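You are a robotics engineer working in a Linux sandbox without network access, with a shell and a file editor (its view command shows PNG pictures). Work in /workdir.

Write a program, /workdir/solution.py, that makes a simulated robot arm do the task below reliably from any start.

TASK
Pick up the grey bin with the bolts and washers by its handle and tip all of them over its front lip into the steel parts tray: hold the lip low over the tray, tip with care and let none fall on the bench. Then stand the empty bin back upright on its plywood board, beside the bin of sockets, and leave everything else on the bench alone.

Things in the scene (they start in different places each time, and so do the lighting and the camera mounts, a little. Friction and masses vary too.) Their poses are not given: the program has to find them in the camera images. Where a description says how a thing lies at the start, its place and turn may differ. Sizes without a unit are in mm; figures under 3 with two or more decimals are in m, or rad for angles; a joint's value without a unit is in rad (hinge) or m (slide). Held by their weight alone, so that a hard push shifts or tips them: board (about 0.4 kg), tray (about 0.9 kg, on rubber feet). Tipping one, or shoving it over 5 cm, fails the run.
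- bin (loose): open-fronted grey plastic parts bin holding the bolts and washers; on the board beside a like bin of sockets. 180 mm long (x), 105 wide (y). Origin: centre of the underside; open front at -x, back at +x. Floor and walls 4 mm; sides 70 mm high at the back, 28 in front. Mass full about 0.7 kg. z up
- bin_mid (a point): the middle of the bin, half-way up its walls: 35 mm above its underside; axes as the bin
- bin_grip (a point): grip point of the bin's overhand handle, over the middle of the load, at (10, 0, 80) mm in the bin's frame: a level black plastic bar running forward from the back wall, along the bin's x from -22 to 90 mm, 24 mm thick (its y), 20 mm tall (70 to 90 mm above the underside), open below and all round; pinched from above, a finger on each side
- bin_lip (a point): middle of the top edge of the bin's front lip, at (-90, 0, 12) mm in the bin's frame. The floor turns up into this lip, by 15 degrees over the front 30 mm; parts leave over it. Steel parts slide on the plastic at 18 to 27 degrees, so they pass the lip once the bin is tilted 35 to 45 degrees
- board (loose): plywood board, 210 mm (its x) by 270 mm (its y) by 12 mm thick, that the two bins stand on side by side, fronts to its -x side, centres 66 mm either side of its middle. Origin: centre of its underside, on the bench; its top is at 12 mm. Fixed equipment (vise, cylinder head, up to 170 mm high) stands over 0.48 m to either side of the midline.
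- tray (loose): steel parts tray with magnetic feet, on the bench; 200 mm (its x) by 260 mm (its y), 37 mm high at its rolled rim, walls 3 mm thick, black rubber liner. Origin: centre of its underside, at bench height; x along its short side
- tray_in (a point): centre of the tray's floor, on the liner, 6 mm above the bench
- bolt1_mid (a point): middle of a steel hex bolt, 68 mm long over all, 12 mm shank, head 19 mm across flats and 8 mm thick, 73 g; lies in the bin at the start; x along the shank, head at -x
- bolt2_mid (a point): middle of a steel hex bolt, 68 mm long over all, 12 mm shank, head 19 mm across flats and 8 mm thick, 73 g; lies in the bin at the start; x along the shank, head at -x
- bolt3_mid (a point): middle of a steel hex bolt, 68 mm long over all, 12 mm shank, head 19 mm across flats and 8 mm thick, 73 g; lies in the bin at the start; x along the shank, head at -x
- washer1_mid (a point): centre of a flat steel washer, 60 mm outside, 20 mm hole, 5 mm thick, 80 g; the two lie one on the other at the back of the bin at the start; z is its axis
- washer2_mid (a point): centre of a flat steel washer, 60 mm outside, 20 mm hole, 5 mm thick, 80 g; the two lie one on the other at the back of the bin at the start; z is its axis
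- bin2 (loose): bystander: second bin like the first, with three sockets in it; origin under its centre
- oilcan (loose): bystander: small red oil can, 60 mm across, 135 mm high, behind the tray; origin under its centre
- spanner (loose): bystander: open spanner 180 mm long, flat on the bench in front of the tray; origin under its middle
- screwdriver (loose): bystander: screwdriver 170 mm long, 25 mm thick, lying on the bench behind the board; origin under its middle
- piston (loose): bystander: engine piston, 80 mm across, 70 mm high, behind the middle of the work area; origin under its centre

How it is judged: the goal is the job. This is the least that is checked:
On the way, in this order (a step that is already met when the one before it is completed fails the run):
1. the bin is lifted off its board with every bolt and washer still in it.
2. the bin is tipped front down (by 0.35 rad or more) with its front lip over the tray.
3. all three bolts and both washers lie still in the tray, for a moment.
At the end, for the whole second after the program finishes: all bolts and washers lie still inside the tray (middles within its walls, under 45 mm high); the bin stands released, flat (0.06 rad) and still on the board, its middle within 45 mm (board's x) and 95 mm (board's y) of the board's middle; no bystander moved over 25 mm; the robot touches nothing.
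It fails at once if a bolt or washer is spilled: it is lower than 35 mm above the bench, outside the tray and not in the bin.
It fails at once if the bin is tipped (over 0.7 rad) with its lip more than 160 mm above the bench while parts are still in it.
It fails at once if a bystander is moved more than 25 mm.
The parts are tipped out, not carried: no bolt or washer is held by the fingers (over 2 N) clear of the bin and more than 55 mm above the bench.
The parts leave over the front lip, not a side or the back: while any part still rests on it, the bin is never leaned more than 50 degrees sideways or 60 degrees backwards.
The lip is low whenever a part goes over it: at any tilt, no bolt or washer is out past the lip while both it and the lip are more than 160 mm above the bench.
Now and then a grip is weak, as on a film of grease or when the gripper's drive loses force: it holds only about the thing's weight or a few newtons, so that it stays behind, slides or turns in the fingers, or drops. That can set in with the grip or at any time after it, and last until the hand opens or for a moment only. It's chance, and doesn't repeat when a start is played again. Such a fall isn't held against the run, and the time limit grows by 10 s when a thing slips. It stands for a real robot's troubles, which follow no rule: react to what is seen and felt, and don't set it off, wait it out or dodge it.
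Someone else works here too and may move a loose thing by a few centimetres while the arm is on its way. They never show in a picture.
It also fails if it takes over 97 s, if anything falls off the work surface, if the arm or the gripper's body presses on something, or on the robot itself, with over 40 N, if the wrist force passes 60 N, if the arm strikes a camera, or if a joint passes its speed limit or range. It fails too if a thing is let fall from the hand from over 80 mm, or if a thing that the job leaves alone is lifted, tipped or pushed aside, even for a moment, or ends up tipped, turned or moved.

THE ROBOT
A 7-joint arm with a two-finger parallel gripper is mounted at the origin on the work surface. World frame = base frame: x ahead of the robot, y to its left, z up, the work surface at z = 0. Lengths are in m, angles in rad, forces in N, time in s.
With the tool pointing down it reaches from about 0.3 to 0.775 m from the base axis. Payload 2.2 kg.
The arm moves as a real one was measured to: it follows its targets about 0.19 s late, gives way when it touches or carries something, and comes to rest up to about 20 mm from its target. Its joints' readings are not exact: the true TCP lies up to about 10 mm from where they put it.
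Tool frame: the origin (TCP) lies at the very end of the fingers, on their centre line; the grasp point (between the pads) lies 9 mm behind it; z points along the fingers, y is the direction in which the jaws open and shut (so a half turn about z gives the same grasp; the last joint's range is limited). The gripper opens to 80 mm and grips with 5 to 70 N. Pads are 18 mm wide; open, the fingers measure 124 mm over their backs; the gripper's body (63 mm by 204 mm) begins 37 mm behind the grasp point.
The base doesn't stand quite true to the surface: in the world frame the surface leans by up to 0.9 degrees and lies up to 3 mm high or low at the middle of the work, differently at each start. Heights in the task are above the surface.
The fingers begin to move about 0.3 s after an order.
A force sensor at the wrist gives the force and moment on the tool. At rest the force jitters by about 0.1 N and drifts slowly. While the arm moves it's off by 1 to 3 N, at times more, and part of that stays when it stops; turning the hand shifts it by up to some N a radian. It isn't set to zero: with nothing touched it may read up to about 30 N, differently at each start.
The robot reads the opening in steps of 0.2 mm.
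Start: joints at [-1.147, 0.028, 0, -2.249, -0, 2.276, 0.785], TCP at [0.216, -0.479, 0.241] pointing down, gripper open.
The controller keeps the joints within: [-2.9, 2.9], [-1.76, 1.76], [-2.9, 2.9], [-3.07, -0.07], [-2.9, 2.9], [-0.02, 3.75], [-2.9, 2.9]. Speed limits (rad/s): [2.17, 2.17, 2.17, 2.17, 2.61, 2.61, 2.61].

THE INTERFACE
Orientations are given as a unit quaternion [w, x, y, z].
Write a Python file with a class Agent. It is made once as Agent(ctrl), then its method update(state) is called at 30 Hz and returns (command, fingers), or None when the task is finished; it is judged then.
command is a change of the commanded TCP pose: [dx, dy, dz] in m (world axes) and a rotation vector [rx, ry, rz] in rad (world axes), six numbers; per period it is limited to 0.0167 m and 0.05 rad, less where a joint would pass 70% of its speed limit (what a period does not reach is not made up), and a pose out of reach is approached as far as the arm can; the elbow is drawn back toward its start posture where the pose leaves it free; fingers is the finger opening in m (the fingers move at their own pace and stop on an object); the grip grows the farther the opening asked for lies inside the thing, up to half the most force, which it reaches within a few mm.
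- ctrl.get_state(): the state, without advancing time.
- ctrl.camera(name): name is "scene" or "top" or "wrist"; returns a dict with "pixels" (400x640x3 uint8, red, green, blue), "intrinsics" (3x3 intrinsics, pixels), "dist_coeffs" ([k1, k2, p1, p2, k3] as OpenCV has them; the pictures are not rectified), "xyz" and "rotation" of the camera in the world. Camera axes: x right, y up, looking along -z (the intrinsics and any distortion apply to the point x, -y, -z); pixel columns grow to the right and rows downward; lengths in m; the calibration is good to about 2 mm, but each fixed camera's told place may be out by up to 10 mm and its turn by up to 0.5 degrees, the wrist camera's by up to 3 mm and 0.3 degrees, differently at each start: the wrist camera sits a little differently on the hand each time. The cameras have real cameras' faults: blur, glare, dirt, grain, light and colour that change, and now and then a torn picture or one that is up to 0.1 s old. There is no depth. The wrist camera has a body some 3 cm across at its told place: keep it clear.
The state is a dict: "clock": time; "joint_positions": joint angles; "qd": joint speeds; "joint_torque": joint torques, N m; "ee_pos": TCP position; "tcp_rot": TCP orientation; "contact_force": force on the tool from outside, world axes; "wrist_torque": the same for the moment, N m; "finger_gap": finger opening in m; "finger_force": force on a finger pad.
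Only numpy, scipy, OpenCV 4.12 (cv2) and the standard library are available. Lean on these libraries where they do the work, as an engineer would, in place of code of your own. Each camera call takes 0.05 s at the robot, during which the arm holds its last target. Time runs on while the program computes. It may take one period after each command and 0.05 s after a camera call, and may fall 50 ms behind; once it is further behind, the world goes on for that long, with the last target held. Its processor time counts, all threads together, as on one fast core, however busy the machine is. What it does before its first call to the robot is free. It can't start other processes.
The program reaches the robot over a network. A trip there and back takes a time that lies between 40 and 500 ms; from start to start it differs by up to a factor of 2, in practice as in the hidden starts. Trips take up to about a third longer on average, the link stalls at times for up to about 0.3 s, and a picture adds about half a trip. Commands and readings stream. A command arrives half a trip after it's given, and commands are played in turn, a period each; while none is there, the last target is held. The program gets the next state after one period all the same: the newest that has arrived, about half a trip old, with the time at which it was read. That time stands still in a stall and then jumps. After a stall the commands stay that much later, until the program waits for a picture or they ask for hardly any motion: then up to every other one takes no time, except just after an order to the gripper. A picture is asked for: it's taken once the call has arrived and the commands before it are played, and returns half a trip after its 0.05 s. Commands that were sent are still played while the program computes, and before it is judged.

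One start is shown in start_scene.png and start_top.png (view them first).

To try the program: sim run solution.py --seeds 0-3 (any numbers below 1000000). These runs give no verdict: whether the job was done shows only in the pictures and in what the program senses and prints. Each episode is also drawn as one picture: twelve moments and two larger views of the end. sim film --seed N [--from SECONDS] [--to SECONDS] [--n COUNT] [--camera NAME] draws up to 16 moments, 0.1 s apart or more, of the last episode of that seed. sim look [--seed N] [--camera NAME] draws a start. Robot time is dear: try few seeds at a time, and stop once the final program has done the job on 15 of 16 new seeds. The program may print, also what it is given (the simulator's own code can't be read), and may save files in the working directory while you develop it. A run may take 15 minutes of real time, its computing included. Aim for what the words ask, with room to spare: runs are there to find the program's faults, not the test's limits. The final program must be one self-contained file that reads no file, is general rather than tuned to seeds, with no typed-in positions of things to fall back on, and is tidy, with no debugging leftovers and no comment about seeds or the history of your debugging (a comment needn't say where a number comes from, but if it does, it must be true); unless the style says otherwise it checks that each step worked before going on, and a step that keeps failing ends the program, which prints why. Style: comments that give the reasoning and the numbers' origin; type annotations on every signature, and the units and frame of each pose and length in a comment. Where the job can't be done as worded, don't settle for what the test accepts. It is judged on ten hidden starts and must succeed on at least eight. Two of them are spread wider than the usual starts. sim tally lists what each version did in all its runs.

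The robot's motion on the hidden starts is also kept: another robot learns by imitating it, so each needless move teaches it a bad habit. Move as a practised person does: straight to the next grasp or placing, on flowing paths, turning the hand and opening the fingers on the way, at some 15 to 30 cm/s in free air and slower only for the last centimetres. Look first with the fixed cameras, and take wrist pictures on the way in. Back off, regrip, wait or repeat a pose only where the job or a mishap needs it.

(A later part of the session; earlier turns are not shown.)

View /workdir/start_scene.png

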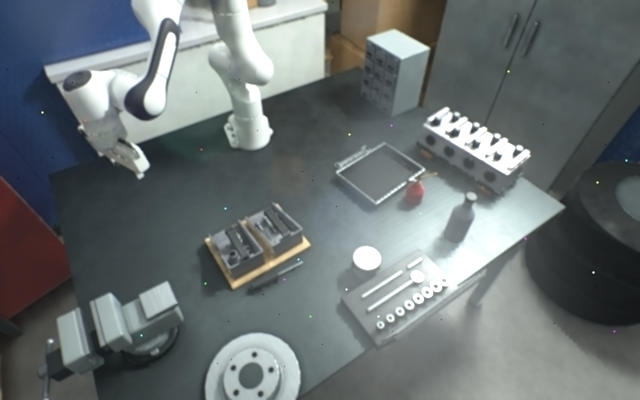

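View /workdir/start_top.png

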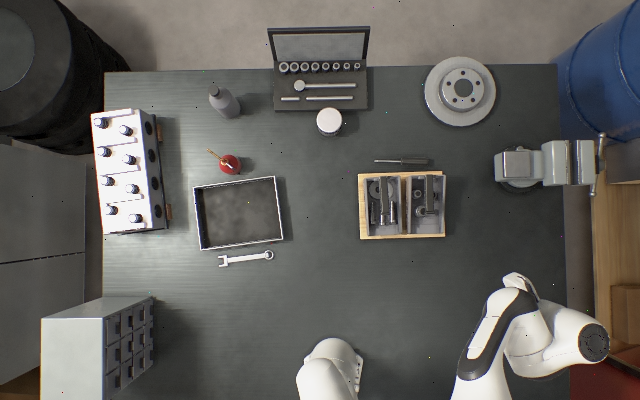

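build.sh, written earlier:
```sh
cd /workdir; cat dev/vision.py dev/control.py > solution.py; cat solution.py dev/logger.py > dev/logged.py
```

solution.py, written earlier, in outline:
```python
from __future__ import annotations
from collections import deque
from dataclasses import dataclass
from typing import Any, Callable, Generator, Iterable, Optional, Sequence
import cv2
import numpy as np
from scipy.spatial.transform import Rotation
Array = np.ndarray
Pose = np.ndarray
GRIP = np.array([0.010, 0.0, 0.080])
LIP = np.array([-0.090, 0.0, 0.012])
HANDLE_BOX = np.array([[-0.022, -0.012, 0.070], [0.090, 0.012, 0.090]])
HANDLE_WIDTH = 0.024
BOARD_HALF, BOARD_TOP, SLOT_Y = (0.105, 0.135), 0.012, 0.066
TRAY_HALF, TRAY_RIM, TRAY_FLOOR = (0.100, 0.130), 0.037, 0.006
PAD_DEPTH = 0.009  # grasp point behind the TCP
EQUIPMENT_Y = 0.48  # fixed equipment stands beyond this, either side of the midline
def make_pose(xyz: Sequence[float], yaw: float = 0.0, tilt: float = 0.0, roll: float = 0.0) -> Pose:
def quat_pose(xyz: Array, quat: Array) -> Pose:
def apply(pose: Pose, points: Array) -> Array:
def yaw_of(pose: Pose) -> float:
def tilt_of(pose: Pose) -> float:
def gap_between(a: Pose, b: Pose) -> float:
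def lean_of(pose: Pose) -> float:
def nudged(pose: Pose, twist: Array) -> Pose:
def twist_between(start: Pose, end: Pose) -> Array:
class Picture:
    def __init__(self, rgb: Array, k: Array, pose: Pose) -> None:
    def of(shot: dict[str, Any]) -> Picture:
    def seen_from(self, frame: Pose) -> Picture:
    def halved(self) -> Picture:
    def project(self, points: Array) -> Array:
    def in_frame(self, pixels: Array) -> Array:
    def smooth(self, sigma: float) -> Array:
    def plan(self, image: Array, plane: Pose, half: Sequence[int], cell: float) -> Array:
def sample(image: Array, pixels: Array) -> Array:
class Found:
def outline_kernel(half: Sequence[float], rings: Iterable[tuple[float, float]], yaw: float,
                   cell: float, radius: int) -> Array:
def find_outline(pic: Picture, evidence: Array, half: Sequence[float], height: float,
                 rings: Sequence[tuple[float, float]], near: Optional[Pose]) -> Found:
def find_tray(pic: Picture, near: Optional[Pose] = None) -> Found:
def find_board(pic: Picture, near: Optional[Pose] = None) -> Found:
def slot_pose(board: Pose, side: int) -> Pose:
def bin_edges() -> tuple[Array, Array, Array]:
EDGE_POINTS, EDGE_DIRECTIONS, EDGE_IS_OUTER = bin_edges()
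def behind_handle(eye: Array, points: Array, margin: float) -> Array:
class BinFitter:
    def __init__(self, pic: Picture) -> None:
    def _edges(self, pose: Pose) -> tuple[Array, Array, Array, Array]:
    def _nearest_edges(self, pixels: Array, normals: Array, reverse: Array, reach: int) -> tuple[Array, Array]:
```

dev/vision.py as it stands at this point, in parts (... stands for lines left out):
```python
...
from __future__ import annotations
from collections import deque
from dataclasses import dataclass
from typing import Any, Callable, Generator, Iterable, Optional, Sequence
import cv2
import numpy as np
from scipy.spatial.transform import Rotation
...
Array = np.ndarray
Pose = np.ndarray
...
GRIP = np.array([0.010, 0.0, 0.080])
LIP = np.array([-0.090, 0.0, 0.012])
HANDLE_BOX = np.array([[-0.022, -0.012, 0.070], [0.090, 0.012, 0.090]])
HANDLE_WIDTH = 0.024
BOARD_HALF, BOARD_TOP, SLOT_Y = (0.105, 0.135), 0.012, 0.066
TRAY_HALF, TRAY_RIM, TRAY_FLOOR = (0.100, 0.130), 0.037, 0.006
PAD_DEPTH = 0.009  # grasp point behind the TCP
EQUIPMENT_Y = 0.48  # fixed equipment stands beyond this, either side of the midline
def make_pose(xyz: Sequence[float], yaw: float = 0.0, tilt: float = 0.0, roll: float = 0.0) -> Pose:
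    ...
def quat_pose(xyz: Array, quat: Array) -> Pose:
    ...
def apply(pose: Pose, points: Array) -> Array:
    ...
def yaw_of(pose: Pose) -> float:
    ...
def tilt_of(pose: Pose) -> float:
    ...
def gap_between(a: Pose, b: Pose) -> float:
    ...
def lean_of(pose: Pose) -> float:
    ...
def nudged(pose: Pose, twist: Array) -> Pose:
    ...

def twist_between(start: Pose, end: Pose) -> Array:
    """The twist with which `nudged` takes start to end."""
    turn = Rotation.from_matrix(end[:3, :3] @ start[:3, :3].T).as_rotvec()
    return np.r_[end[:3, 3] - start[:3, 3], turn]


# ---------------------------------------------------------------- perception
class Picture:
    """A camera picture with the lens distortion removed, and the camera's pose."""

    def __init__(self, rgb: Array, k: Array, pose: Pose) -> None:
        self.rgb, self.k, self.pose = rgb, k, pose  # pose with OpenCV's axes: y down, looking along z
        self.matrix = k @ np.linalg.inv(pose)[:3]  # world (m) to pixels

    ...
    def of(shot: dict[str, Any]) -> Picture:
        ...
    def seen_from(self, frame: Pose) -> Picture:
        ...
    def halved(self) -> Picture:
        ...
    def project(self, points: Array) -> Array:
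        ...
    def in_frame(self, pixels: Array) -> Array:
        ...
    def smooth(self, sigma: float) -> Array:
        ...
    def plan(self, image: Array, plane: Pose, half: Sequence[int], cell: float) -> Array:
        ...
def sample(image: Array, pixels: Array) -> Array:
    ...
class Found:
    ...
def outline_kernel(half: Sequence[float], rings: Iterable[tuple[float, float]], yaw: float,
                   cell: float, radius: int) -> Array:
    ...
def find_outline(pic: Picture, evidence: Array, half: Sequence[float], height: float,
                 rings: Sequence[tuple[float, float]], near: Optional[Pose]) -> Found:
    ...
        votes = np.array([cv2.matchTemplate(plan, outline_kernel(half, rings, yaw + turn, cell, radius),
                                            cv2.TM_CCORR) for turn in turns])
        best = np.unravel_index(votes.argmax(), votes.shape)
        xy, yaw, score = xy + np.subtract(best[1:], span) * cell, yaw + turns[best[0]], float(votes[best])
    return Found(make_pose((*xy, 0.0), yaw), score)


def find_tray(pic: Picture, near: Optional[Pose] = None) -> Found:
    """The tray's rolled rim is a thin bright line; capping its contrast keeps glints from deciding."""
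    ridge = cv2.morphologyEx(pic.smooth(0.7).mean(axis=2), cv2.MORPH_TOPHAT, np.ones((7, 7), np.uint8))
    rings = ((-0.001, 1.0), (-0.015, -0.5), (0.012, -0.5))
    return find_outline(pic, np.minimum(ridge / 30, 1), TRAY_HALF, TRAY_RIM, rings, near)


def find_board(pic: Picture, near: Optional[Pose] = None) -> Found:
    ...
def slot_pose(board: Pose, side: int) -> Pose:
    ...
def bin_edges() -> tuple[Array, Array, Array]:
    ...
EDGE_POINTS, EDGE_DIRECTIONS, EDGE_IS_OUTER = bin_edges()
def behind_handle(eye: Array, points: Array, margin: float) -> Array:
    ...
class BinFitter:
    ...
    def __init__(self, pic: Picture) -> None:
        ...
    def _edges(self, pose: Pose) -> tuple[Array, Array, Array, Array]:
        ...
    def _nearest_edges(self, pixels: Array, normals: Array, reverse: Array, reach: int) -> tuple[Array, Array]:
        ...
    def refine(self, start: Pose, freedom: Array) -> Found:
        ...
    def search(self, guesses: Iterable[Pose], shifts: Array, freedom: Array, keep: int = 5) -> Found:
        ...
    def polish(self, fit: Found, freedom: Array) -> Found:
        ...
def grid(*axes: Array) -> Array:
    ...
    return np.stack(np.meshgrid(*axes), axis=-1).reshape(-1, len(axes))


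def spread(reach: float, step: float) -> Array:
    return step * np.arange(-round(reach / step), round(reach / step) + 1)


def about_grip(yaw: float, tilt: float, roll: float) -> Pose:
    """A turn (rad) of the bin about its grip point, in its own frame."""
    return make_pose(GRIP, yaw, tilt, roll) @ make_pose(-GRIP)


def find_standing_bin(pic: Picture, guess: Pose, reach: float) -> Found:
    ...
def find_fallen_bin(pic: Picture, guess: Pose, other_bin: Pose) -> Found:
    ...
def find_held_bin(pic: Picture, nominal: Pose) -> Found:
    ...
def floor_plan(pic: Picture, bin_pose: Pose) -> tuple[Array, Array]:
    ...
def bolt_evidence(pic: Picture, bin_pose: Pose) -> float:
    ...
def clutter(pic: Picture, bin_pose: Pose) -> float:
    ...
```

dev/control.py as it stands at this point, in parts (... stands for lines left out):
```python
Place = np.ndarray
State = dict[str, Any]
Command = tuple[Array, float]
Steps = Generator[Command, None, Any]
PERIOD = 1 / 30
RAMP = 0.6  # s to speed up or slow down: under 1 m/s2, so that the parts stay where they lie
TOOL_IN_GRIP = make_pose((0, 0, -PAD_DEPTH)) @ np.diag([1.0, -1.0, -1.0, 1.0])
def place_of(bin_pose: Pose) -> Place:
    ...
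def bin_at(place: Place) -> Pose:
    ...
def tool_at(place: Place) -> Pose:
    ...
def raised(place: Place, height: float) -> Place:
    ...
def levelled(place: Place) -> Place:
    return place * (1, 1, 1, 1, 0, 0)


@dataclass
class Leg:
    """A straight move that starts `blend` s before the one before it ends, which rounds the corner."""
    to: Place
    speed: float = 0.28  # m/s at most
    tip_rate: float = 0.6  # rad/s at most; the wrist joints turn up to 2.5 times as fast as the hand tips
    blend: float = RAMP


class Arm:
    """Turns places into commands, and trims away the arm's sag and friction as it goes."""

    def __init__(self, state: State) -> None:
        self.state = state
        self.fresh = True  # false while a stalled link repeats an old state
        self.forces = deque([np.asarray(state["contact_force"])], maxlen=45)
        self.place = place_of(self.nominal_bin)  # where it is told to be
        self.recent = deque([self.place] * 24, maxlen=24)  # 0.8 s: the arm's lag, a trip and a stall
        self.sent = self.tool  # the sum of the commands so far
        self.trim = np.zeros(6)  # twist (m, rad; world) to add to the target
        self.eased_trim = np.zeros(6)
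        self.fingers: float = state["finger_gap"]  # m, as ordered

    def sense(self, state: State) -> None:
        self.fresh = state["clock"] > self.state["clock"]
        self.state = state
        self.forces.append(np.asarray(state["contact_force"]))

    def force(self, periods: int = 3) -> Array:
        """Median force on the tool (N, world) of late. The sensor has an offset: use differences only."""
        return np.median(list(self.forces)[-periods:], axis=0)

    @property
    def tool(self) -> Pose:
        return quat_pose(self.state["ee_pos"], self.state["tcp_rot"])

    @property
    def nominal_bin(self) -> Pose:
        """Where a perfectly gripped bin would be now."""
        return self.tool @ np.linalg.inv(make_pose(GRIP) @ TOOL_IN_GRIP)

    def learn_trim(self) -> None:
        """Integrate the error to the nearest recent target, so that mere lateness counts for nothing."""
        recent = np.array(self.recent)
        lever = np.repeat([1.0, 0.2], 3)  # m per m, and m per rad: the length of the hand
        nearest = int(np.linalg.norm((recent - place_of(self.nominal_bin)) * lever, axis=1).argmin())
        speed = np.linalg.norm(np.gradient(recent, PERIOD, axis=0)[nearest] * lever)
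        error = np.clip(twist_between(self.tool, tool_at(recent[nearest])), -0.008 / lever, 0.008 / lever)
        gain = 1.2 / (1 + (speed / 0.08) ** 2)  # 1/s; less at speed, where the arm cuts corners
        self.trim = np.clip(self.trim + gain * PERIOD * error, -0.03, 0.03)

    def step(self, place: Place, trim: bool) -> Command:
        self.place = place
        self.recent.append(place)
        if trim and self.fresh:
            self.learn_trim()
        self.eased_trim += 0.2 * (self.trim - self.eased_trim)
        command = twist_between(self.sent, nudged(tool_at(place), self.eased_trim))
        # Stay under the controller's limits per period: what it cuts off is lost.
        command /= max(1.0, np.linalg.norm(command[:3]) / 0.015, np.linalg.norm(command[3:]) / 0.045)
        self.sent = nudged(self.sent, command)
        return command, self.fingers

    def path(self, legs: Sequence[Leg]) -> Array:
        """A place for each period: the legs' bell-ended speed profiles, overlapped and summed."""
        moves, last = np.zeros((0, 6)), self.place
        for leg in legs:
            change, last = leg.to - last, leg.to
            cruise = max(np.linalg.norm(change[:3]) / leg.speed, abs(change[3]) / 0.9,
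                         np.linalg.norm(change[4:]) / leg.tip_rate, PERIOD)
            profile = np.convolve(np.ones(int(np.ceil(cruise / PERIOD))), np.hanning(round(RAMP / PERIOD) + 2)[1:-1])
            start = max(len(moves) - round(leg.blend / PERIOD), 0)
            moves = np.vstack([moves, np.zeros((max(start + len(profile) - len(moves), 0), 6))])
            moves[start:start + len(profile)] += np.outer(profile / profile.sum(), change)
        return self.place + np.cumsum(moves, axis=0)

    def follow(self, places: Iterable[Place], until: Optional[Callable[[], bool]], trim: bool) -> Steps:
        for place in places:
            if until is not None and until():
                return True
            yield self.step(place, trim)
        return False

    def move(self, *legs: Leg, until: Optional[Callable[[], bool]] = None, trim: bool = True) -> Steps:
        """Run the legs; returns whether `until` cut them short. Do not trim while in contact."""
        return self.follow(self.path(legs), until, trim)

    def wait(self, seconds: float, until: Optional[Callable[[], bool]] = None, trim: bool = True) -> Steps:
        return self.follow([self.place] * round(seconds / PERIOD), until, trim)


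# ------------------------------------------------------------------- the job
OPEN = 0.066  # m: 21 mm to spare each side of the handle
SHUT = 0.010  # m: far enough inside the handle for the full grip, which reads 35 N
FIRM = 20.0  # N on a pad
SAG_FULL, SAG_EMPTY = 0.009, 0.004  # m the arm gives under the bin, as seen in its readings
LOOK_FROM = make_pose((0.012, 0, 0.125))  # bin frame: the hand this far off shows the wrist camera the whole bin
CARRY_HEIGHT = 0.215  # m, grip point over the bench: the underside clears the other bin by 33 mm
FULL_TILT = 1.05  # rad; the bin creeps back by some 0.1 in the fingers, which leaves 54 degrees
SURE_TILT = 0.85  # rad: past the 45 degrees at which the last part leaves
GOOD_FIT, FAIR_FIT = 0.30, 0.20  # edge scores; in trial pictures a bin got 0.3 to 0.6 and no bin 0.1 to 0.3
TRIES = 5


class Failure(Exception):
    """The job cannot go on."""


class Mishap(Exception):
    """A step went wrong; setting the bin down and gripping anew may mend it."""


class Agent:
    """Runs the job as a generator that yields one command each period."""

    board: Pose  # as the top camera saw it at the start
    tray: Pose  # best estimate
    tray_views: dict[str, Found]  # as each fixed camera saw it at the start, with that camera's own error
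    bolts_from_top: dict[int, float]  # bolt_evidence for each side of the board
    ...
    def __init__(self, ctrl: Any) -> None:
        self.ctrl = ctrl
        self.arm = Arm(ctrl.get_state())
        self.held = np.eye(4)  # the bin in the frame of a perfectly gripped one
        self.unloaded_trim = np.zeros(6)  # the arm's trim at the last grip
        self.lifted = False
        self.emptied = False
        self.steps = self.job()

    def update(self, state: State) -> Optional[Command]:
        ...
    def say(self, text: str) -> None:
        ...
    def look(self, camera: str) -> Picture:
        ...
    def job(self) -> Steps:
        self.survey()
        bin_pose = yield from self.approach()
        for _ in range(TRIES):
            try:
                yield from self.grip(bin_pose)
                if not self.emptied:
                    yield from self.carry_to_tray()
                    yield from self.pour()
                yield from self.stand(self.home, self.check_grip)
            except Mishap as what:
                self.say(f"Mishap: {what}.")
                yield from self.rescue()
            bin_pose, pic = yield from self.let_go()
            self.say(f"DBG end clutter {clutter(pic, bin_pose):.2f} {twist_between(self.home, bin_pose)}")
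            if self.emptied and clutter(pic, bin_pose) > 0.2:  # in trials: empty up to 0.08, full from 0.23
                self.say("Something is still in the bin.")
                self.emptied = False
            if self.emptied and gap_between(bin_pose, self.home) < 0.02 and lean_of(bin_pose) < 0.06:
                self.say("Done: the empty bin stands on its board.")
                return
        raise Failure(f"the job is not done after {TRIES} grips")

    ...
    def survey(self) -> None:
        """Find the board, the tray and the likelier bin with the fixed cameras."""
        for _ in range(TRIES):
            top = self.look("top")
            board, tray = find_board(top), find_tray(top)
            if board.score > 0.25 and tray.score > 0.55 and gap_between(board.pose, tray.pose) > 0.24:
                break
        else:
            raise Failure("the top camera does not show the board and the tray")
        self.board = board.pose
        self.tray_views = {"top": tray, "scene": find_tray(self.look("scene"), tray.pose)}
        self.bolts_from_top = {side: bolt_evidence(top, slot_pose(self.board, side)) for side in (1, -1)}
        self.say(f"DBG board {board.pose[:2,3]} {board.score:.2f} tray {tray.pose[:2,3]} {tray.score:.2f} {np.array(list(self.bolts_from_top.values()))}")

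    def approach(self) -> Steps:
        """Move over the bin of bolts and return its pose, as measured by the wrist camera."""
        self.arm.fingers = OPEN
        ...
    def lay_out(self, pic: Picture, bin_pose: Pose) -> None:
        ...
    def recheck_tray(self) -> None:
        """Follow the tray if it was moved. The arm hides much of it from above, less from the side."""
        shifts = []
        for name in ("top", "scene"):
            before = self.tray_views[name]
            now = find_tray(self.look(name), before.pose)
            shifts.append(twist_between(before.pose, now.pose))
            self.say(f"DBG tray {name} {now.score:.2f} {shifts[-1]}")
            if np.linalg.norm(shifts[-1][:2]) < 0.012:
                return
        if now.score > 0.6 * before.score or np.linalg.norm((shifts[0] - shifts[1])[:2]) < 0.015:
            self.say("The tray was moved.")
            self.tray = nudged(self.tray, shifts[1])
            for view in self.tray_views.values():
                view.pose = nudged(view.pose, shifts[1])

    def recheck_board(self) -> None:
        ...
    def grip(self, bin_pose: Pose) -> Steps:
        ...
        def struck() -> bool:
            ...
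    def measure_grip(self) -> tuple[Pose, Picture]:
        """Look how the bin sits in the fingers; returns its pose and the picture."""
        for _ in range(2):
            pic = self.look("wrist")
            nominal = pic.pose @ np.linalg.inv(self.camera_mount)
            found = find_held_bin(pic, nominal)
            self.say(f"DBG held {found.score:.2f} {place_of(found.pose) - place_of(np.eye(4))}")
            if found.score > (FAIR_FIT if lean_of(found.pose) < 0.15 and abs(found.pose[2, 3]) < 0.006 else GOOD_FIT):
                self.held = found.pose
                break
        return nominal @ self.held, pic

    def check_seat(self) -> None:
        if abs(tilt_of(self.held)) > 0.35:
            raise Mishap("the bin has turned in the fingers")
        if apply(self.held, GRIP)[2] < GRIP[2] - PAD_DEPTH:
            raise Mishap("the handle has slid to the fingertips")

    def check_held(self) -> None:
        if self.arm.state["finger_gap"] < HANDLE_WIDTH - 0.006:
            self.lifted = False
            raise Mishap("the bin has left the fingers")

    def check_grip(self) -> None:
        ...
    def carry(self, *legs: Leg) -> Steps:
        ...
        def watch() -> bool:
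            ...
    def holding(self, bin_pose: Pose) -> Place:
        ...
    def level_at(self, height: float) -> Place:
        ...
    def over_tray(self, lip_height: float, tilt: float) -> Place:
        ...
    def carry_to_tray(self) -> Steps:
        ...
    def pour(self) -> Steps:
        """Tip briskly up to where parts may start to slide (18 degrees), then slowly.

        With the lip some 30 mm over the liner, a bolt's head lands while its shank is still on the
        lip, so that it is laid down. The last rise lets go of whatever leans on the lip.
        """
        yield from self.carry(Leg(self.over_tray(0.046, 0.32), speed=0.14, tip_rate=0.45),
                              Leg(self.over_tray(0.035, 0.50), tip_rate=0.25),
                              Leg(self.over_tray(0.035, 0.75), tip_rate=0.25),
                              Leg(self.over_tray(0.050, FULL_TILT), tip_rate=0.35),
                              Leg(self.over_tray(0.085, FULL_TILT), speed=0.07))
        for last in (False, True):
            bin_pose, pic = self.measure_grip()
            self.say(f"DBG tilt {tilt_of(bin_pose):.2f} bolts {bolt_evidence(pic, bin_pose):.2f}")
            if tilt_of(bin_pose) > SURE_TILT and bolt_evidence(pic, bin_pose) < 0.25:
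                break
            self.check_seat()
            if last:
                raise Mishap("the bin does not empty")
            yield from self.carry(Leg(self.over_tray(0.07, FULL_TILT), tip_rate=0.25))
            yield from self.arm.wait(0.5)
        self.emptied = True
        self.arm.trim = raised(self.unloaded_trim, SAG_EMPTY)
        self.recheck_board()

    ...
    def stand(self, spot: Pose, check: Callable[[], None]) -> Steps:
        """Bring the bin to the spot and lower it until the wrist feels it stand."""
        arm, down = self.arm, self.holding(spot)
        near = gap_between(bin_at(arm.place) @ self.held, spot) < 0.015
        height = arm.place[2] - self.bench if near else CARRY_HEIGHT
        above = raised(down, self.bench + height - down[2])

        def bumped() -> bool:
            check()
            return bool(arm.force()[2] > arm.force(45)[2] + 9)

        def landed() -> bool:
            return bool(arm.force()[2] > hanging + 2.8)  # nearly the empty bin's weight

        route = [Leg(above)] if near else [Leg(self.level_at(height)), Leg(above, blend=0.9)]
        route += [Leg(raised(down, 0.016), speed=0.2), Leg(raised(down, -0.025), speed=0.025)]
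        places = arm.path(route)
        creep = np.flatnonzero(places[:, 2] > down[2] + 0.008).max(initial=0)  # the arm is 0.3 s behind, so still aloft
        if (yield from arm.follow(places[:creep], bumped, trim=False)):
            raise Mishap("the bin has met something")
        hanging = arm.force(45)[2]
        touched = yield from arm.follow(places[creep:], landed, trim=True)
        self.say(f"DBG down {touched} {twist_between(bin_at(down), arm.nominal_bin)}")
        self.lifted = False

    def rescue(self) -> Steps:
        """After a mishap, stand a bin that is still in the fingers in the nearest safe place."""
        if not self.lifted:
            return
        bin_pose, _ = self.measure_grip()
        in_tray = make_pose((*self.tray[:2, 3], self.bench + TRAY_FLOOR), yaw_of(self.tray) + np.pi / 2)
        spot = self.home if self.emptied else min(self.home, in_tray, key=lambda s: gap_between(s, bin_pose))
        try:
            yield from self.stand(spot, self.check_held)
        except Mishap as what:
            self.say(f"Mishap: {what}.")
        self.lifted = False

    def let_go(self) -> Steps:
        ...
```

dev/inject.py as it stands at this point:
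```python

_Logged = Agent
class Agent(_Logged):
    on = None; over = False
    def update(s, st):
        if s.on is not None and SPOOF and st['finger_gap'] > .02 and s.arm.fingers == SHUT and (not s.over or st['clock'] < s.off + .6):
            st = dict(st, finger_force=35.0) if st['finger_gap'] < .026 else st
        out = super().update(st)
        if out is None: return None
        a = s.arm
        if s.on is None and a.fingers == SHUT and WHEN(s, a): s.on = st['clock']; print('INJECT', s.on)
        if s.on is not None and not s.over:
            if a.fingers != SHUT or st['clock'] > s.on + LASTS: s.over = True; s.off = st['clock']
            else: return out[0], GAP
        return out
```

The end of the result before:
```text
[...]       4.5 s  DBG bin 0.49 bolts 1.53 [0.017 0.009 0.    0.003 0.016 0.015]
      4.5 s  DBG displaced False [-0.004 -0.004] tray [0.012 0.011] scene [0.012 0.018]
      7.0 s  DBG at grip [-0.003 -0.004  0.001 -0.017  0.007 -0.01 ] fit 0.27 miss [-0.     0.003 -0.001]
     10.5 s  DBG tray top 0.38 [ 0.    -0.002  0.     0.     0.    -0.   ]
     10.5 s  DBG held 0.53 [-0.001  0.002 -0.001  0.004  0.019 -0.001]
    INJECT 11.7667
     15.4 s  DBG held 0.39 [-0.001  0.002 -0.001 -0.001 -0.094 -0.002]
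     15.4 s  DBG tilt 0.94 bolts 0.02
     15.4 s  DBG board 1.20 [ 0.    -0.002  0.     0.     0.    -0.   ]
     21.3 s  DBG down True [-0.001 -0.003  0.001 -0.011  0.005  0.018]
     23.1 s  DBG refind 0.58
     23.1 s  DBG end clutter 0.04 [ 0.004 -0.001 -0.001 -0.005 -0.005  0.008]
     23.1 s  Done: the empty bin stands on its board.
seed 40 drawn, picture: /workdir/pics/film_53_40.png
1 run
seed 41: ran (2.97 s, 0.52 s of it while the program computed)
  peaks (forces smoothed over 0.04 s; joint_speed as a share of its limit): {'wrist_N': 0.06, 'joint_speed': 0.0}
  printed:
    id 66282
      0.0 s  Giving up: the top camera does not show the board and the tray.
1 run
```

```bash
cd /workdir; python3 - <<'E'
import sys;sys.path.insert(0,'.')
from solution import *
import pickle
P=pickle.load(open('data/r66282.pkl','rb'))['pics']
for p in P:
    p=Picture.of(p[1]);b,t=find_board(p),find_tray(p);print(b.score,b.pose[:2,3],t.score,t.pose[:2,3])
cv2.imwrite('m.png',cv2.resize(P[0][1]['pixels'][...,::-1],None,fx=2,fy=2))
L=pickle.load(open('data/r78016.pkl','rb'))['log'];print([round(l[0]['finger_force'],1) for l in L[300:420:6]])
E
```

View /workdir/m.png

```text
0.6139404773712158 [ 0.562 -0.198] 0.8021937012672424 [ 0.558 -0.194]
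0.6116587519645691 [ 0.562 -0.198] 0.7938299179077148 [ 0.558 -0.192]
0.6164966225624084 [ 0.562 -0.198] 0.7983219027519226 [ 0.558 -0.194]
0.6121901273727417 [ 0.562 -0.198] 0.8006796836853027 [ 0.558 -0.194]
0.6175724864006042 [ 0.562 -0.198] 0.8026178479194641 [ 0.558 -0.194]
[35.0, 35.0, 35.0, 35.0, 35.0, 35.0, 35.0, 35.0, 35.0, 35.0, 35.0, 35.0, 35.0, 35.0, 35.0, 35.0, 35.0, 35.0, 35.0, 35.0]
```

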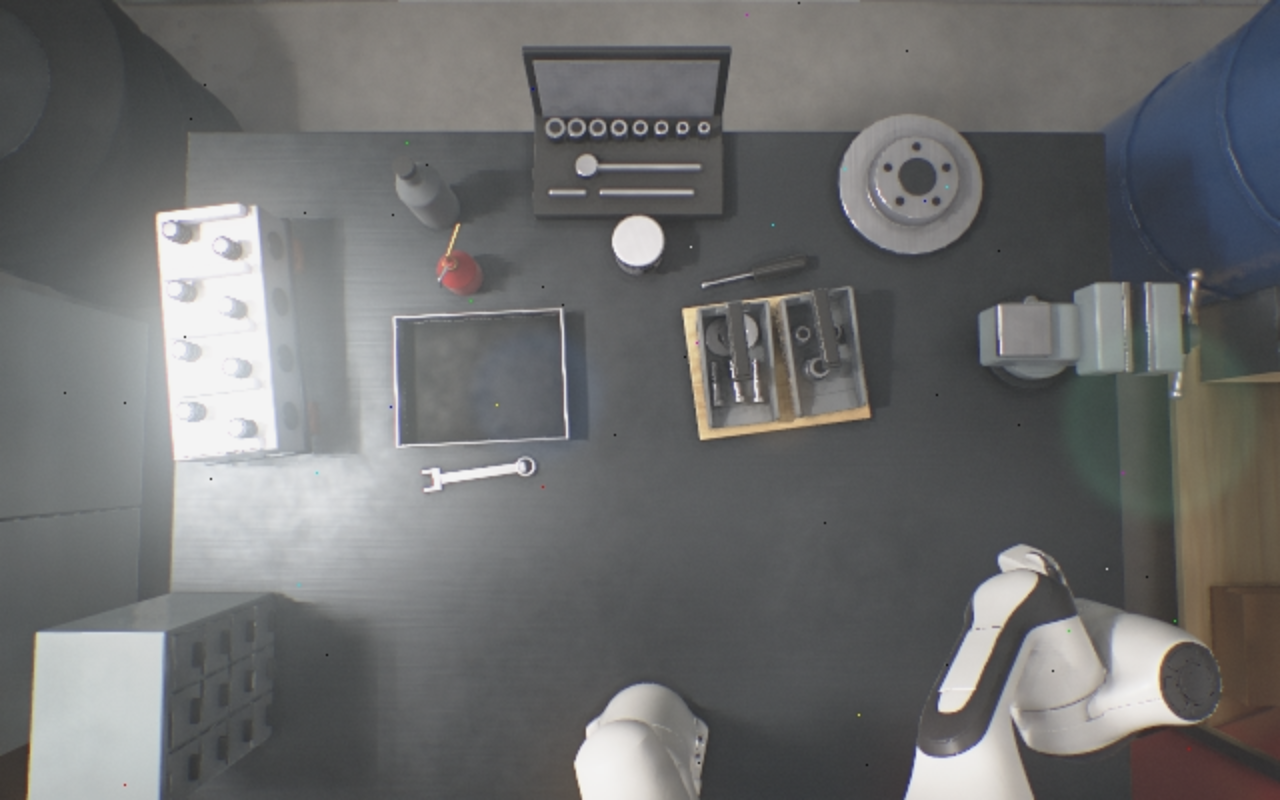

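```bash
cd /workdir; python3 - <<'E'
s=open('dev/vision.py').read()
s=s.replace('''def find_tray(pic: Picture, near: Optional[Pose] = None) -> Found:''','''def find_tray(pic: Picture, board: Pose, near: Optional[Pose] = None) -> Found:''')
s=s.replace('''    rings = ((-0.001, 1.0)''','''    # The board with its bins is as large as the tray and as full of lines, so blank it out.
    corners = grid(BOARD_HALF[0] * np.array([-1, 1]), BOARD_HALF[1] * np.array([-1, 1]), np.array([0.0, 0.08]))
    cv2.fillConvexPoly(ridge, cv2.convexHull(pic.project(apply(board, corners)).astype(np.int32)), 0)
    rings = ((-0.001, 1.0)''')
a=s.index('def grid(');b=s.index('def about_grip');g=s[a:b];s=s[:a]+s[b:]
s=s.replace('# ---------------------------------------------------------------- perception\n',g+'# ---------------------------------------------------------------- perception\n')
open('dev/vision.py','w').write(s)
c=open('dev/control.py').read()
a=c.index('        for _ in range(TRIES):\n            top = self.look("top")');b=c.index('        self.say(f"DBG board {board.pose[:2,3]}')
c=c[:a]+'''        for _ in range(TRIES):
            pics = {name: self.look(name) for name in ("top", "scene")}
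            for pic in pics.values():  # the scene camera leads only if glare blinds the top one
                board = find_board(pic)
                tray = find_tray(pic, board.pose)
                if board.score > 0.27 and tray.score > 0.5:
                    break
            else:
                continue
            break
        else:
            raise Failure("the fixed cameras do not show the board and the tray")
        self.board = board.pose
        self.tray_views = {name: find_tray(view, self.board, tray.pose) for name, view in pics.items()}
        self.bolts_from_afar = {side: bolt_evidence(pic, slot_pose(self.board, side)) for side in (1, -1)}
'''+c[b:]
c=c.replace("bolts_from_top","bolts_from_afar").replace("find_tray(self.look(name), before.pose)","find_tray(self.look(name), self.board, before.pose)")
open('dev/control.py','w').write(c)
E
sh dev/build.sh; cat > dev/t8.py <<'E'
import sys;sys.path.insert(0,'.')
from solution import *
import pickle,glob
rows=[]
for f in sorted(glob.glob('data/[pr]*.pkl')):
    d=pickle.load(open(f,'rb'))
    if 'pics' in d: d={n:s for n,s,_ in d['pics'][:2]}
    r=[];B=[]
    for n in ('top','scene'):
        if n not in d: r+=[np.nan]*4;continue
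        p=Picture.of(d[n]);b=find_board(p);t=find_tray(p,b.pose);B.append((b,t))
        def blank(x):
            im=p.rgb.copy();m=np.zeros(im.shape[:2],np.uint8);cv2.fillConvexPoly(m,cv2.convexHull(p.project(apply(x.pose,grid(np.array([-.12,.12]),np.array([-.15,.15]),np.array([0,.04])))).astype(np.int32)),255)
            return Picture(cv2.inpaint(im,m,3,cv2.INPAINT_TELEA),p.k,p.pose)
        r+=[b.score,find_board(blank(b)).score,t.score,find_tray(blank(t),b.pose).score]
    if len(B)==2 and max(gap_between(B[0][i].pose,B[1][i].pose) for i in (0,1))>.04: print(f,'disagree',np.round(r,2))
    rows.append(r)
print(len(rows));print(np.nanmin(rows,0).round(2));print(np.nanmax(rows,0).round(2))
E
python3 dev/t8.py
sed -i "s/        out = super().update(st)\n//; s/^        if s.on is not None and SPOOF/        if s.on is not None and not s.over and len(s.log)%10==0 and st['clock']<s.on+2: print('real', round(st['finger_force'],1), st['finger_gap'])\n&/" dev/inject.py
. dev/mk.sh; mk turn "True,99,0.0239" "a.place[4]>0.15"; mk droppour "False,0.45,0.04" "a.place[4]>0.25"
sim run dev/inj_turn.py --seeds 40 | cut -c1-170; sim run dev/inj_droppour.py --seeds 41 | cut -c1-170
```

```text
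46
[0.37 0.15 0.72 0.17 0.28 0.12 0.51 0.21]
[0.99 0.43 0.97 0.31 0.49 0.22 0.89 0.32]
seed 40: ran (31.72 s, 4.15 s of it while the program computed)
  peaks (forces smoothed over 0.04 s; joint_speed as a share of its limit): {'wrist_N': 8.8, 'joint_speed': 0.69}
  printed:
    id 78016
      0.0 s  DBG board [0.508 0.314] 0.86 tray [ 0.456 -0.23 ] 0.93 [0.342 0.007]
      4.5 s  DBG bin 0.48 bolts 1.56 [0.017 0.009 0.    0.004 0.016 0.015]
      4.5 s  DBG displaced False [-0.004 -0.004] tray [0.012 0.012] scene [0.012 0.018]
      7.0 s  DBG at grip [-0.003 -0.004  0.001 -0.017  0.007 -0.011] fit 0.27 miss [-0.     0.003 -0.001]
     10.5 s  DBG tray top 0.38 [ 0.    -0.002  0.     0.     0.    -0.   ]
     10.5 s  DBG held 0.53 [-0.001  0.002 -0.001  0.004  0.02  -0.001]
    INJECT 11.7667
    real 34.9 0.023712
    real 34.9 0.023712
    real 4.5 0.023940000000000003
    real 2.5 0.023940000000000003
    real 0.0 0.023940000000000003
    real 0.0 0.023940000000000003
     15.4 s  DBG held 0.08 [-0.004  0.008 -0.01   0.     0.584 -0.   ]
     15.4 s  DBG held 0.09 [-0.     0.003 -0.008  0.001  0.686  0.001]
     15.4 s  DBG tilt 1.06 bolts 0.04
     15.4 s  DBG board 1.17 [ 0.    -0.002  0.     0.     0.    -0.   ]
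     22.7 s  DBG down False [-0.    -0.001 -0.014 -0.006 -0.001  0.001]
     24.5 s  DBG refind 0.20
     24.5 s  DBG fallen 0.26 [ 0.556  0.359  0.116 -0.174  0.026  0.129]
     26.4 s  DBG refind 0.22
     26.4 s  DBG fallen 0.25 [ 0.56   0.369  0.112 -0.136  0.287 -0.19 ]
     26.4 s  DBG refind 0.24
     26.4 s  DBG fallen 0.22 [ 0.552  0.344  0.121 -0.297 -0.001  0.256]
     26.4 s  DBG refind 0.24
     26.4 s  DBG fallen 0.22 [ 0.552  0.344  0.121 -0.297 -0.001  0.255]
     26.4 s  DBG refind 0.24
     26.4 s  DBG fallen 0.26 [ 0.56   0.37   0.114 -0.135  0.296 -0.189]
     26.4 s  Giving up: the bin is not to be seen with its handle up.
seed 40 drawn, picture: /workdir/pics/film_55_40.png
1 run
seed 41: ran (31.25 s, 1.53 s of it while the program computed)
  peaks (forces smoothed over 0.04 s; joint_speed as a share of its limit): {'wrist_N': 9.09, 'joint_speed': 0.36}
  printed:
    id 66282
      0.0 s  DBG board [ 0.562 -0.198] 0.61 tray [0.534 0.266] 0.79 [0.423 0.013]
      2.8 s  DBG bin 0.40 bolts 1.18 [ 0.014 -0.012  0.007 -0.022 -0.016 -0.008]
      2.8 s  DBG displaced False [ 0.001 -0.   ] tray [0.006 0.   ] scene [0.006 0.002]
      5.4 s  DBG at grip [-0.004 -0.     0.002 -0.001  0.015 -0.002] fit 0.38 miss [ 0.003  0.002 -0.003]
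      8.7 s  DBG tray top 0.45 [ 0.002 -0.002  0.     0.     0.    -0.01 ]
      8.7 s  DBG held 0.46 [ 0.001 -0.     0.001 -0.002  0.025 -0.003]
    INJECT 10.1417
    real 34.7 0.023940000000000003
     10.7 s  Mishap: the grip has gone weak.
     10.7 s  DBG held 0.21 [ 0.014 -0.006 -0.015  0.002 -0.724  0.002]
     10.7 s  DBG held 0.17 [ 0.017 -0.005 -0.02   0.002 -0.615 -0.   ]
     11.4 s  Mishap: the bin has left the fingers.
     13.4 s  DBG refind 0.26
     13.4 s  DBG fallen 0.53 [ 0.544  0.322  0.108  1.571  0.188 -0.024]
     13.4 s  DBG end clutter 0.83 [-0.021  0.467  0.008  0.136 -0.157  1.453]
     16.2 s  DBG at grip [-0.003 -0.005 -0.001 -0.016  0.008 -0.008] fit 0.46 miss [0.004 0.    0.001]
     17.7 s  DBG tray top 0.47 [ 0.    -0.002  0.     0.     0.    -0.01 ]
     17.7 s  DBG held 0.51 [ 0.003  0.001  0.001  0.003  0.005 -0.007]
     22.6 s  DBG held 0.39 [ 0.002  0.     0.    -0.001 -0.029 -0.003]
     22.6 s  DBG tilt 1.01 bolts 0.02
     22.6 s  DBG board 0.87 [ 0.    -0.002  0.     0.     0.     0.01 ]
     27.7 s  DBG down True [-0.01   0.001  0.005 -0.005  0.015  0.021]
     29.3 s  DBG refind 0.48
     29.3 s  DBG end clutter 0.06 [-0.004 -0.002  0.002 -0.023 -0.008  0.011]
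     29.3 s  Done: the empty bin stands on its board.
seed 41 drawn, picture: /workdir/pics/film_56_41.png
1 run
```

```bash
cd /workdir; python3 - <<'E'
c=open('dev/control.py').read()
c=c.replace('''        touched = yield from arm.follow(places[creep:], landed, trim=True)
        self.say(f"DBG down {touched} {twist_between(bin_at(down), arm.nominal_bin)}")
        self.lifted = False
''','''        touched = (yield from arm.follow(places[creep:], landed, trim=True)) or (yield from arm.wait(0.4, landed))
        self.say(f"DBG down {touched} {twist_between(bin_at(down), arm.nominal_bin)}")
        self.lifted = False
        if not touched:
            raise Mishap("no touch-down was felt")
''')
c=c.replace('''                self.held = found.pose
                break
        return nominal @ self.held, pic
''','''                self.held = found.pose
                break
        self.in_sight = found.score > 0.11  # in trials: 0.13 in the worst glare, 0.09 with the bin gone
        return nominal @ self.held, pic
''')
c=c.replace('''    def check_seat(self) -> None:
''','''    def check_seat(self) -> None:
        if not self.in_sight:
            raise Mishap("the bin is not seen in the fingers")
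''').replace("if tilt_of(bin_pose) > SURE_TILT and","if self.in_sight and tilt_of(bin_pose) > SURE_TILT and").replace("        self.lifted = False\n        self.emptied = False\n        self.steps","        self.in_sight = True  # whether the last look at the grip showed the bin\n        self.lifted = False\n        self.emptied = False\n        self.steps")
c=c.replace('''        bin_pose, _ = self.measure_grip()
        in_tray''','''        yield from self.arm.wait(0.3)  # a bin that is falling out has gone by then
        bin_pose, _ = self.measure_grip()
        in_tray''') if 0 else c
open('dev/control.py','w').write(c)
i=open('dev/inject.py').read()
i=i.replace("if a.fingers != SHUT or st['clock'] > s.on + LASTS:","s.zero = s.zero + 1 if real < .3 and st['clock'] > s.on + .9 else 0\n            if a.fingers != SHUT or st['clock'] > s.on + LASTS or (s.zero > 2 and GAP < .03):").replace("over = False","over = False; zero = 0").replace("    def update(s, st):\n","    def update(s, st):\n        real = st['finger_force']\n")
open('dev/inject.py','w').write(i)
E
sh dev/build.sh; . dev/mk.sh; mk turn "True,99,0.0238" "a.place[4]>0.15"; mk carry "False,99,0.02378" "s.lifted and a.place[3]>0.3"; mk dropback "False,0.45,0.04" "s.emptied and a.place[3]<1.1"; mk stay "True,99,0.0239" "True"
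for p in turn:42 carry:43 dropback:44 stay:45; do sim run dev/inj_${p%:*}.py --seeds ${p#*:} | cut -c1-170 | grep -v "DBG \(board\|displ\|bin\|tray\)"; done
python3 - <<'E'
import sys;sys.path.insert(0,'.')
from solution import *
import pickle,glob
for f in sorted(glob.glob('data/[pr]*.pkl')):
    d=pickle.load(open(f,'rb'));p=Picture.of(d['pics'][0][1] if 'pics' in d else d['top']);b=find_board(p)
    m=np.zeros((400,640),np.uint8);cv2.fillConvexPoly(m,cv2.convexHull(p.project(apply(b.pose,grid(np.array([-.13,.13]),np.array([-.16,.16]),np.array([0,.04])))).astype(np.int32)),255)
    im=p.rgb.copy();im[m>0]=np.median(p.rgb[100:300,150:500].reshape(-1,3),0);x=find_board(Picture(im,p.k,p.pose))
    if x.score>.25 or b.score<.55:print(f,round(b.score,2),round(x.score,2),x.pose[:2,3],b.pose[:2,3])
E
```

```text
seed 42: ran (45.45 s, 2.52 s of it while the program computed)
  peaks (forces smoothed over 0.04 s; joint_speed as a share of its limit): {'wrist_N': 8.72, 'joint_speed': 0.37}
  printed:
    id 54971
      2.9 s  DBG odds 120.74 -1 0.39
      5.4 s  DBG at grip [-0.001 -0.001  0.001  0.     0.011  0.004] fit 0.42 miss [-0.001  0.003  0.   ]
      6.8 s  Mishap: the grip has gone weak.
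      6.8 s  DBG held 0.21 [ 0.008 -0.006 -0.009  0.001 -0.474  0.002]
      6.8 s  DBG held 0.14 [-0.009 -0.006 -0.02  -0.002  0.288 -0.   ]
      7.6 s  Mishap: the bin has left the fingers.
      9.0 s  DBG refind 0.17
      9.0 s  DBG fallen 0.46 [ 0.541 -0.151  0.098  0.105  0.035  0.023]
      9.0 s  DBG end clutter 0.34 [ 0.004 -0.003  0.002  0.027 -0.033  0.012]
     12.0 s  DBG at grip [-0.001  0.001 -0.001  0.002  0.018 -0.001] fit 0.39 miss [-0.003  0.002 -0.004]
     15.3 s  DBG held 0.43 [-0.004  0.    -0.    -0.002  0.001 -0.   ]
    INJECT 16.5667
    real 34.5 0.023940000000000003
    real 34.5 0.023940000000000003
    real 14.6 0.024168000000000002
    real 14.5 0.024168000000000002
    real 6.9 0.023940000000000003
    real 6.9 0.023940000000000003
     20.3 s  DBG held 0.37 [-0.012  0.002 -0.012  0.002 -0.772  0.004]
     20.3 s  DBG tilt 0.27 bolts 0.00
     20.3 s  Mishap: the bin has turned in the fingers.
     20.3 s  DBG held 0.41 [-0.015  0.002 -0.012  0.003 -0.863  0.004]
     23.6 s  DBG down True [-0.004  0.001  0.001  0.01   0.004  0.01 ]
     26.3 s  DBG refind 0.43
     26.3 s  DBG fallen 0.62 [ 0.528  0.287  0.105  1.763 -0.112 -0.08 ]
     26.3 s  DBG end clutter 0.06 [ 0.008  0.417  0.011 -0.155  0.004  1.671]
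     29.3 s  DBG at grip [-0.004 -0.002 -0.003  0.007  0.019  0.003] fit 0.39 miss [ 0.003 -0.001  0.003]
     30.9 s  DBG held 0.41 [ 0.002  0.002  0.004 -0.001 -0.008 -0.006]
     35.8 s  DBG held 0.35 [ 0.002  0.002  0.003 -0.    -0.02  -0.004]
     35.8 s  DBG tilt 1.01 bolts 0.02
     41.6 s  DBG down True [-0.006  0.001  0.001 -0.003  0.001  0.003]
     43.5 s  DBG refind 0.48
     43.5 s  DBG end clutter 0.04 [ 0.    -0.002  0.    -0.005 -0.006 -0.004]
     43.5 s  Done: the empty bin stands on its board.
seed 42 drawn, picture: /workdir/pics/film_57_42.png
1 run
seed 43: ran (33.51 s, 1.47 s of it while the program computed)
  peaks (forces smoothed over 0.04 s; joint_speed as a share of its limit): {'wrist_N': 8.77, 'joint_speed': 0.42}
  printed:
    id 78638
      4.8 s  DBG at grip [-0.003  0.001  0.     0.006  0.013  0.008] fit 0.43 miss [0.002 0.002 0.001]
    INJECT 6.35
    real 34.8 0.023940000000000003
    real 34.8 0.023940000000000003
    real 13.7 0.024168000000000002
    real 13.7 0.024168000000000002
    real 13.7 0.024168000000000002
    real 13.6 0.024168000000000002
      8.8 s  DBG held 0.44 [ 0.001 -0.001  0.001 -0.003  0.019 -0.002]
     11.0 s  Mishap: the grip has gone weak.
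     11.0 s  DBG held 0.43 [ 0.001  0.001  0.    -0.003 -0.012 -0.006]
     13.5 s  DBG down True [-0.002 -0.003  0.014  0.003  0.01   0.013]
     15.1 s  DBG refind 0.39
     15.1 s  DBG fallen 0.62 [ 0.493  0.229  0.104  1.467 -0.164 -0.013]
     15.1 s  DBG end clutter 0.07 [-0.003  0.615  0.007 -0.136  0.115  1.356]
     18.0 s  DBG at grip [-0.006 -0.002 -0.001  0.001  0.028  0.002] fit 0.49 miss [ 0.003 -0.001  0.001]
     19.6 s  DBG held 0.50 [ 0.002 -0.     0.002 -0.    -0.011 -0.   ]
     24.6 s  DBG held 0.41 [ 0.003  0.    -0.005 -0.001 -0.076  0.   ]
     24.6 s  DBG tilt 0.97 bolts 0.01
     30.3 s  DBG down True [-0.008  0.005  0.004 -0.003  0.017  0.015]
     31.9 s  DBG refind 0.55
     31.9 s  DBG end clutter 0.04 [-0.003  0.001  0.    -0.02  -0.008  0.006]
     31.9 s  Done: the empty bin stands on its board.
seed 43 drawn, picture: /workdir/pics/film_58_43.png
1 run
seed 44: ran (45.38 s, 2.37 s of it while the program computed)
  peaks (forces smoothed over 0.04 s; joint_speed as a share of its limit): {'wrist_N': 8.23, 'joint_speed': 0.4}
  printed:
    id 65019
      5.2 s  DBG at grip [-0.002 -0.     0.     0.003  0.018 -0.002] fit 0.42 miss [0.001 0.002 0.001]
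      8.5 s  DBG held 0.35 [ 0.001  0.002  0.002 -0.002 -0.    -0.012]
     13.3 s  DBG held 0.41 [ 0.     0.003  0.001 -0.001  0.006 -0.006]
     13.3 s  DBG tilt 1.05 bolts 0.00
    INJECT 16.2333
    real 35.0 0.023712
    real 35.0 0.023712
     16.7 s  Mishap: the grip has gone weak.
     16.7 s  DBG held 0.20 [ 0.017 -0.009 -0.035 -0.001 -0.551  0.001]
     16.7 s  DBG held 0.08 [-0.017  0.    -0.015  0.    -0.348  0.   ]
     18.0 s  Mishap: the bin has left the fingers.
     19.7 s  DBG refind 0.18
     19.7 s  DBG fallen 0.33 [ 0.506 -0.002  0.142  1.018 -0.21   0.268]
     19.7 s  DBG end clutter 0.69 [-0.063  0.179  0.05   0.097  0.333  0.754]
     19.7 s  Something is still in the bin.
     22.9 s  DBG at grip [-0.004  0.001  0.001  0.005  0.016 -0.014] fit 0.20 miss [ 0.01   0.011 -0.005]
     24.1 s  Mishap: the grip stays weak.
     26.0 s  DBG refind 0.54
     26.0 s  DBG fallen 0.61 [ 0.495 -0.003  0.083  0.96  -0.005 -0.035]
     26.0 s  DBG end clutter 0.07 [-0.046  0.178 -0.015 -0.033 -0.016  0.732]
     28.9 s  DBG at grip [-0.004  0.001  0.     0.011  0.008  0.018] fit 0.47 miss [ 0.003 -0.    -0.   ]
     31.4 s  DBG held 0.48 [ 0.003  0.003 -0.    -0.004 -0.01  -0.01 ]
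     36.3 s  DBG held 0.41 [ 0.003  0.002  0.    -0.003 -0.011 -0.004]
     36.3 s  DBG tilt 1.02 bolts 0.00
     41.9 s  DBG down True [-0.005  0.     0.002 -0.004  0.001  0.016]
     43.6 s  DBG refind 0.52
     43.6 s  DBG end clutter 0.04 [ 0.    -0.003  0.    -0.022 -0.012  0.001]
     43.6 s  Done: the empty bin stands on its board.
seed 44 drawn, picture: /workdir/pics/film_59_44.png
1 run
seed 45: ran (15.82 s, 3.59 s of it while the program computed)
  peaks (forces smoothed over 0.04 s; joint_speed as a share of its limit): {'wrist_N': 8.66, 'joint_speed': 0.29}
  printed:
    id 88466
    INJECT 4.825
    real 0.0 0.065892
      5.2 s  DBG at grip [-0.    -0.001  0.001  0.002  0.01  -0.003] fit 0.40 miss [-0.002  0.003  0.   ]
    real 0.0 0.051984
    real 0.2 0.024624
    real 5.6 0.023940000000000003
    real 6.1 0.023940000000000003
      7.2 s  Mishap: the grip has gone weak.
      7.2 s  DBG held 0.08 [-0.023 -0.001 -0.004  0.001 -0.868 -0.   ]
      7.2 s  DBG held 0.05 [ 0.004  0.003  0.005  0.    -0.017  0.   ]
      7.9 s  Mishap: the bin has left the fingers.
      9.3 s  DBG refind 0.07
      9.3 s  DBG fallen 0.21 [0.508 0.008 0.13  0.103 0.129 0.161]
     11.0 s  DBG refind 0.09
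     11.0 s  DBG fallen 0.14 [ 0.537 -0.004  0.109  0.239 -0.005  0.038]
     11.0 s  DBG refind 0.08
     11.0 s  DBG fallen 0.15 [ 0.537 -0.004  0.109  0.24  -0.01   0.053]
     11.0 s  DBG refind 0.08
     11.0 s  DBG fallen 0.16 [ 0.537 -0.003  0.11   0.238 -0.009  0.049]
     11.0 s  DBG refind 0.09
     11.0 s  DBG fallen 0.16 [ 0.537 -0.003  0.11   0.24  -0.008  0.052]
     11.0 s  Giving up: the bin is not to be seen with its handle up.
seed 45 drawn, picture: /workdir/pics/film_60_45.png
1 run
data/p000.pkl 0.62 0.28 [ 0.44  -0.178] [0.528 0.302]
data/p005.pkl 0.58 0.27 [0.456 0.106] [ 0.592 -0.228]
data/p006.pkl 0.81 0.41 [ 0.438 -0.21 ] [0.526 0.284]
data/p009.pkl 0.37 0.33 [ 0.57  -0.292] [0.546 0.29 ]
data/p010.pkl 0.81 0.31 [ 0.452 -0.278] [0.524 0.106]
data/p012.pkl 0.87 0.31 [ 0.51  -0.194] [0.506 0.192]
data/p014.pkl 0.61 0.26 [ 0.554 -0.204] [0.542 0.296]
data/p018.pkl 0.48 0.28 [ 0.502 -0.142] [0.568 0.208]
data/p019.pkl 0.92 0.38 [ 0.516 -0.296] [0.398 0.272]
data/r30444.pkl 0.74 0.33 [ 0.408 -0.288] [0.572 0.136]
data/r40939.pkl 0.62 0.28 [ 0.44  -0.178] [0.528 0.302]
data/r51647.pkl 0.64 0.33 [ 0.534 -0.362] [0.524 0.286]
data/r58567.pkl 0.76 0.43 [ 0.584 -0.202] [0.58 0.2 ]
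data/r63545.pkl 0.47 0.31 [ 0.496 -0.33 ] [0.518 0.304]
data/r64804.pkl 0.99 0.32 [0.442 0.254] [ 0.494 -0.25 ]
data/r69655.pkl 0.83 0.27 [0.58  0.344] [ 0.434 -0.276]
data/r77116.pkl 0.88 0.3 [ 0.5   -0.234] [0.52 0.23]
data/r78016.pkl 0.86 0.27 [ 0.47  -0.242] [0.508 0.314]
data/r84522.pkl 0.83 0.37 [0.516 0.318] [ 0.43  -0.338]
data/r87053.pkl 0.78 0.25 [ 0.518 -0.304] [0.472 0.274]
data/r88466.pkl 0.61 0.3 [0.608 0.292] [ 0.504 -0.132]
data/r92036.pkl 0.84 0.3 [ 0.54 -0.22] [0.444 0.19 ]
data/r94299.pkl 0.83 0.26 [0.388 0.2  ] [ 0.49  -0.306]
```

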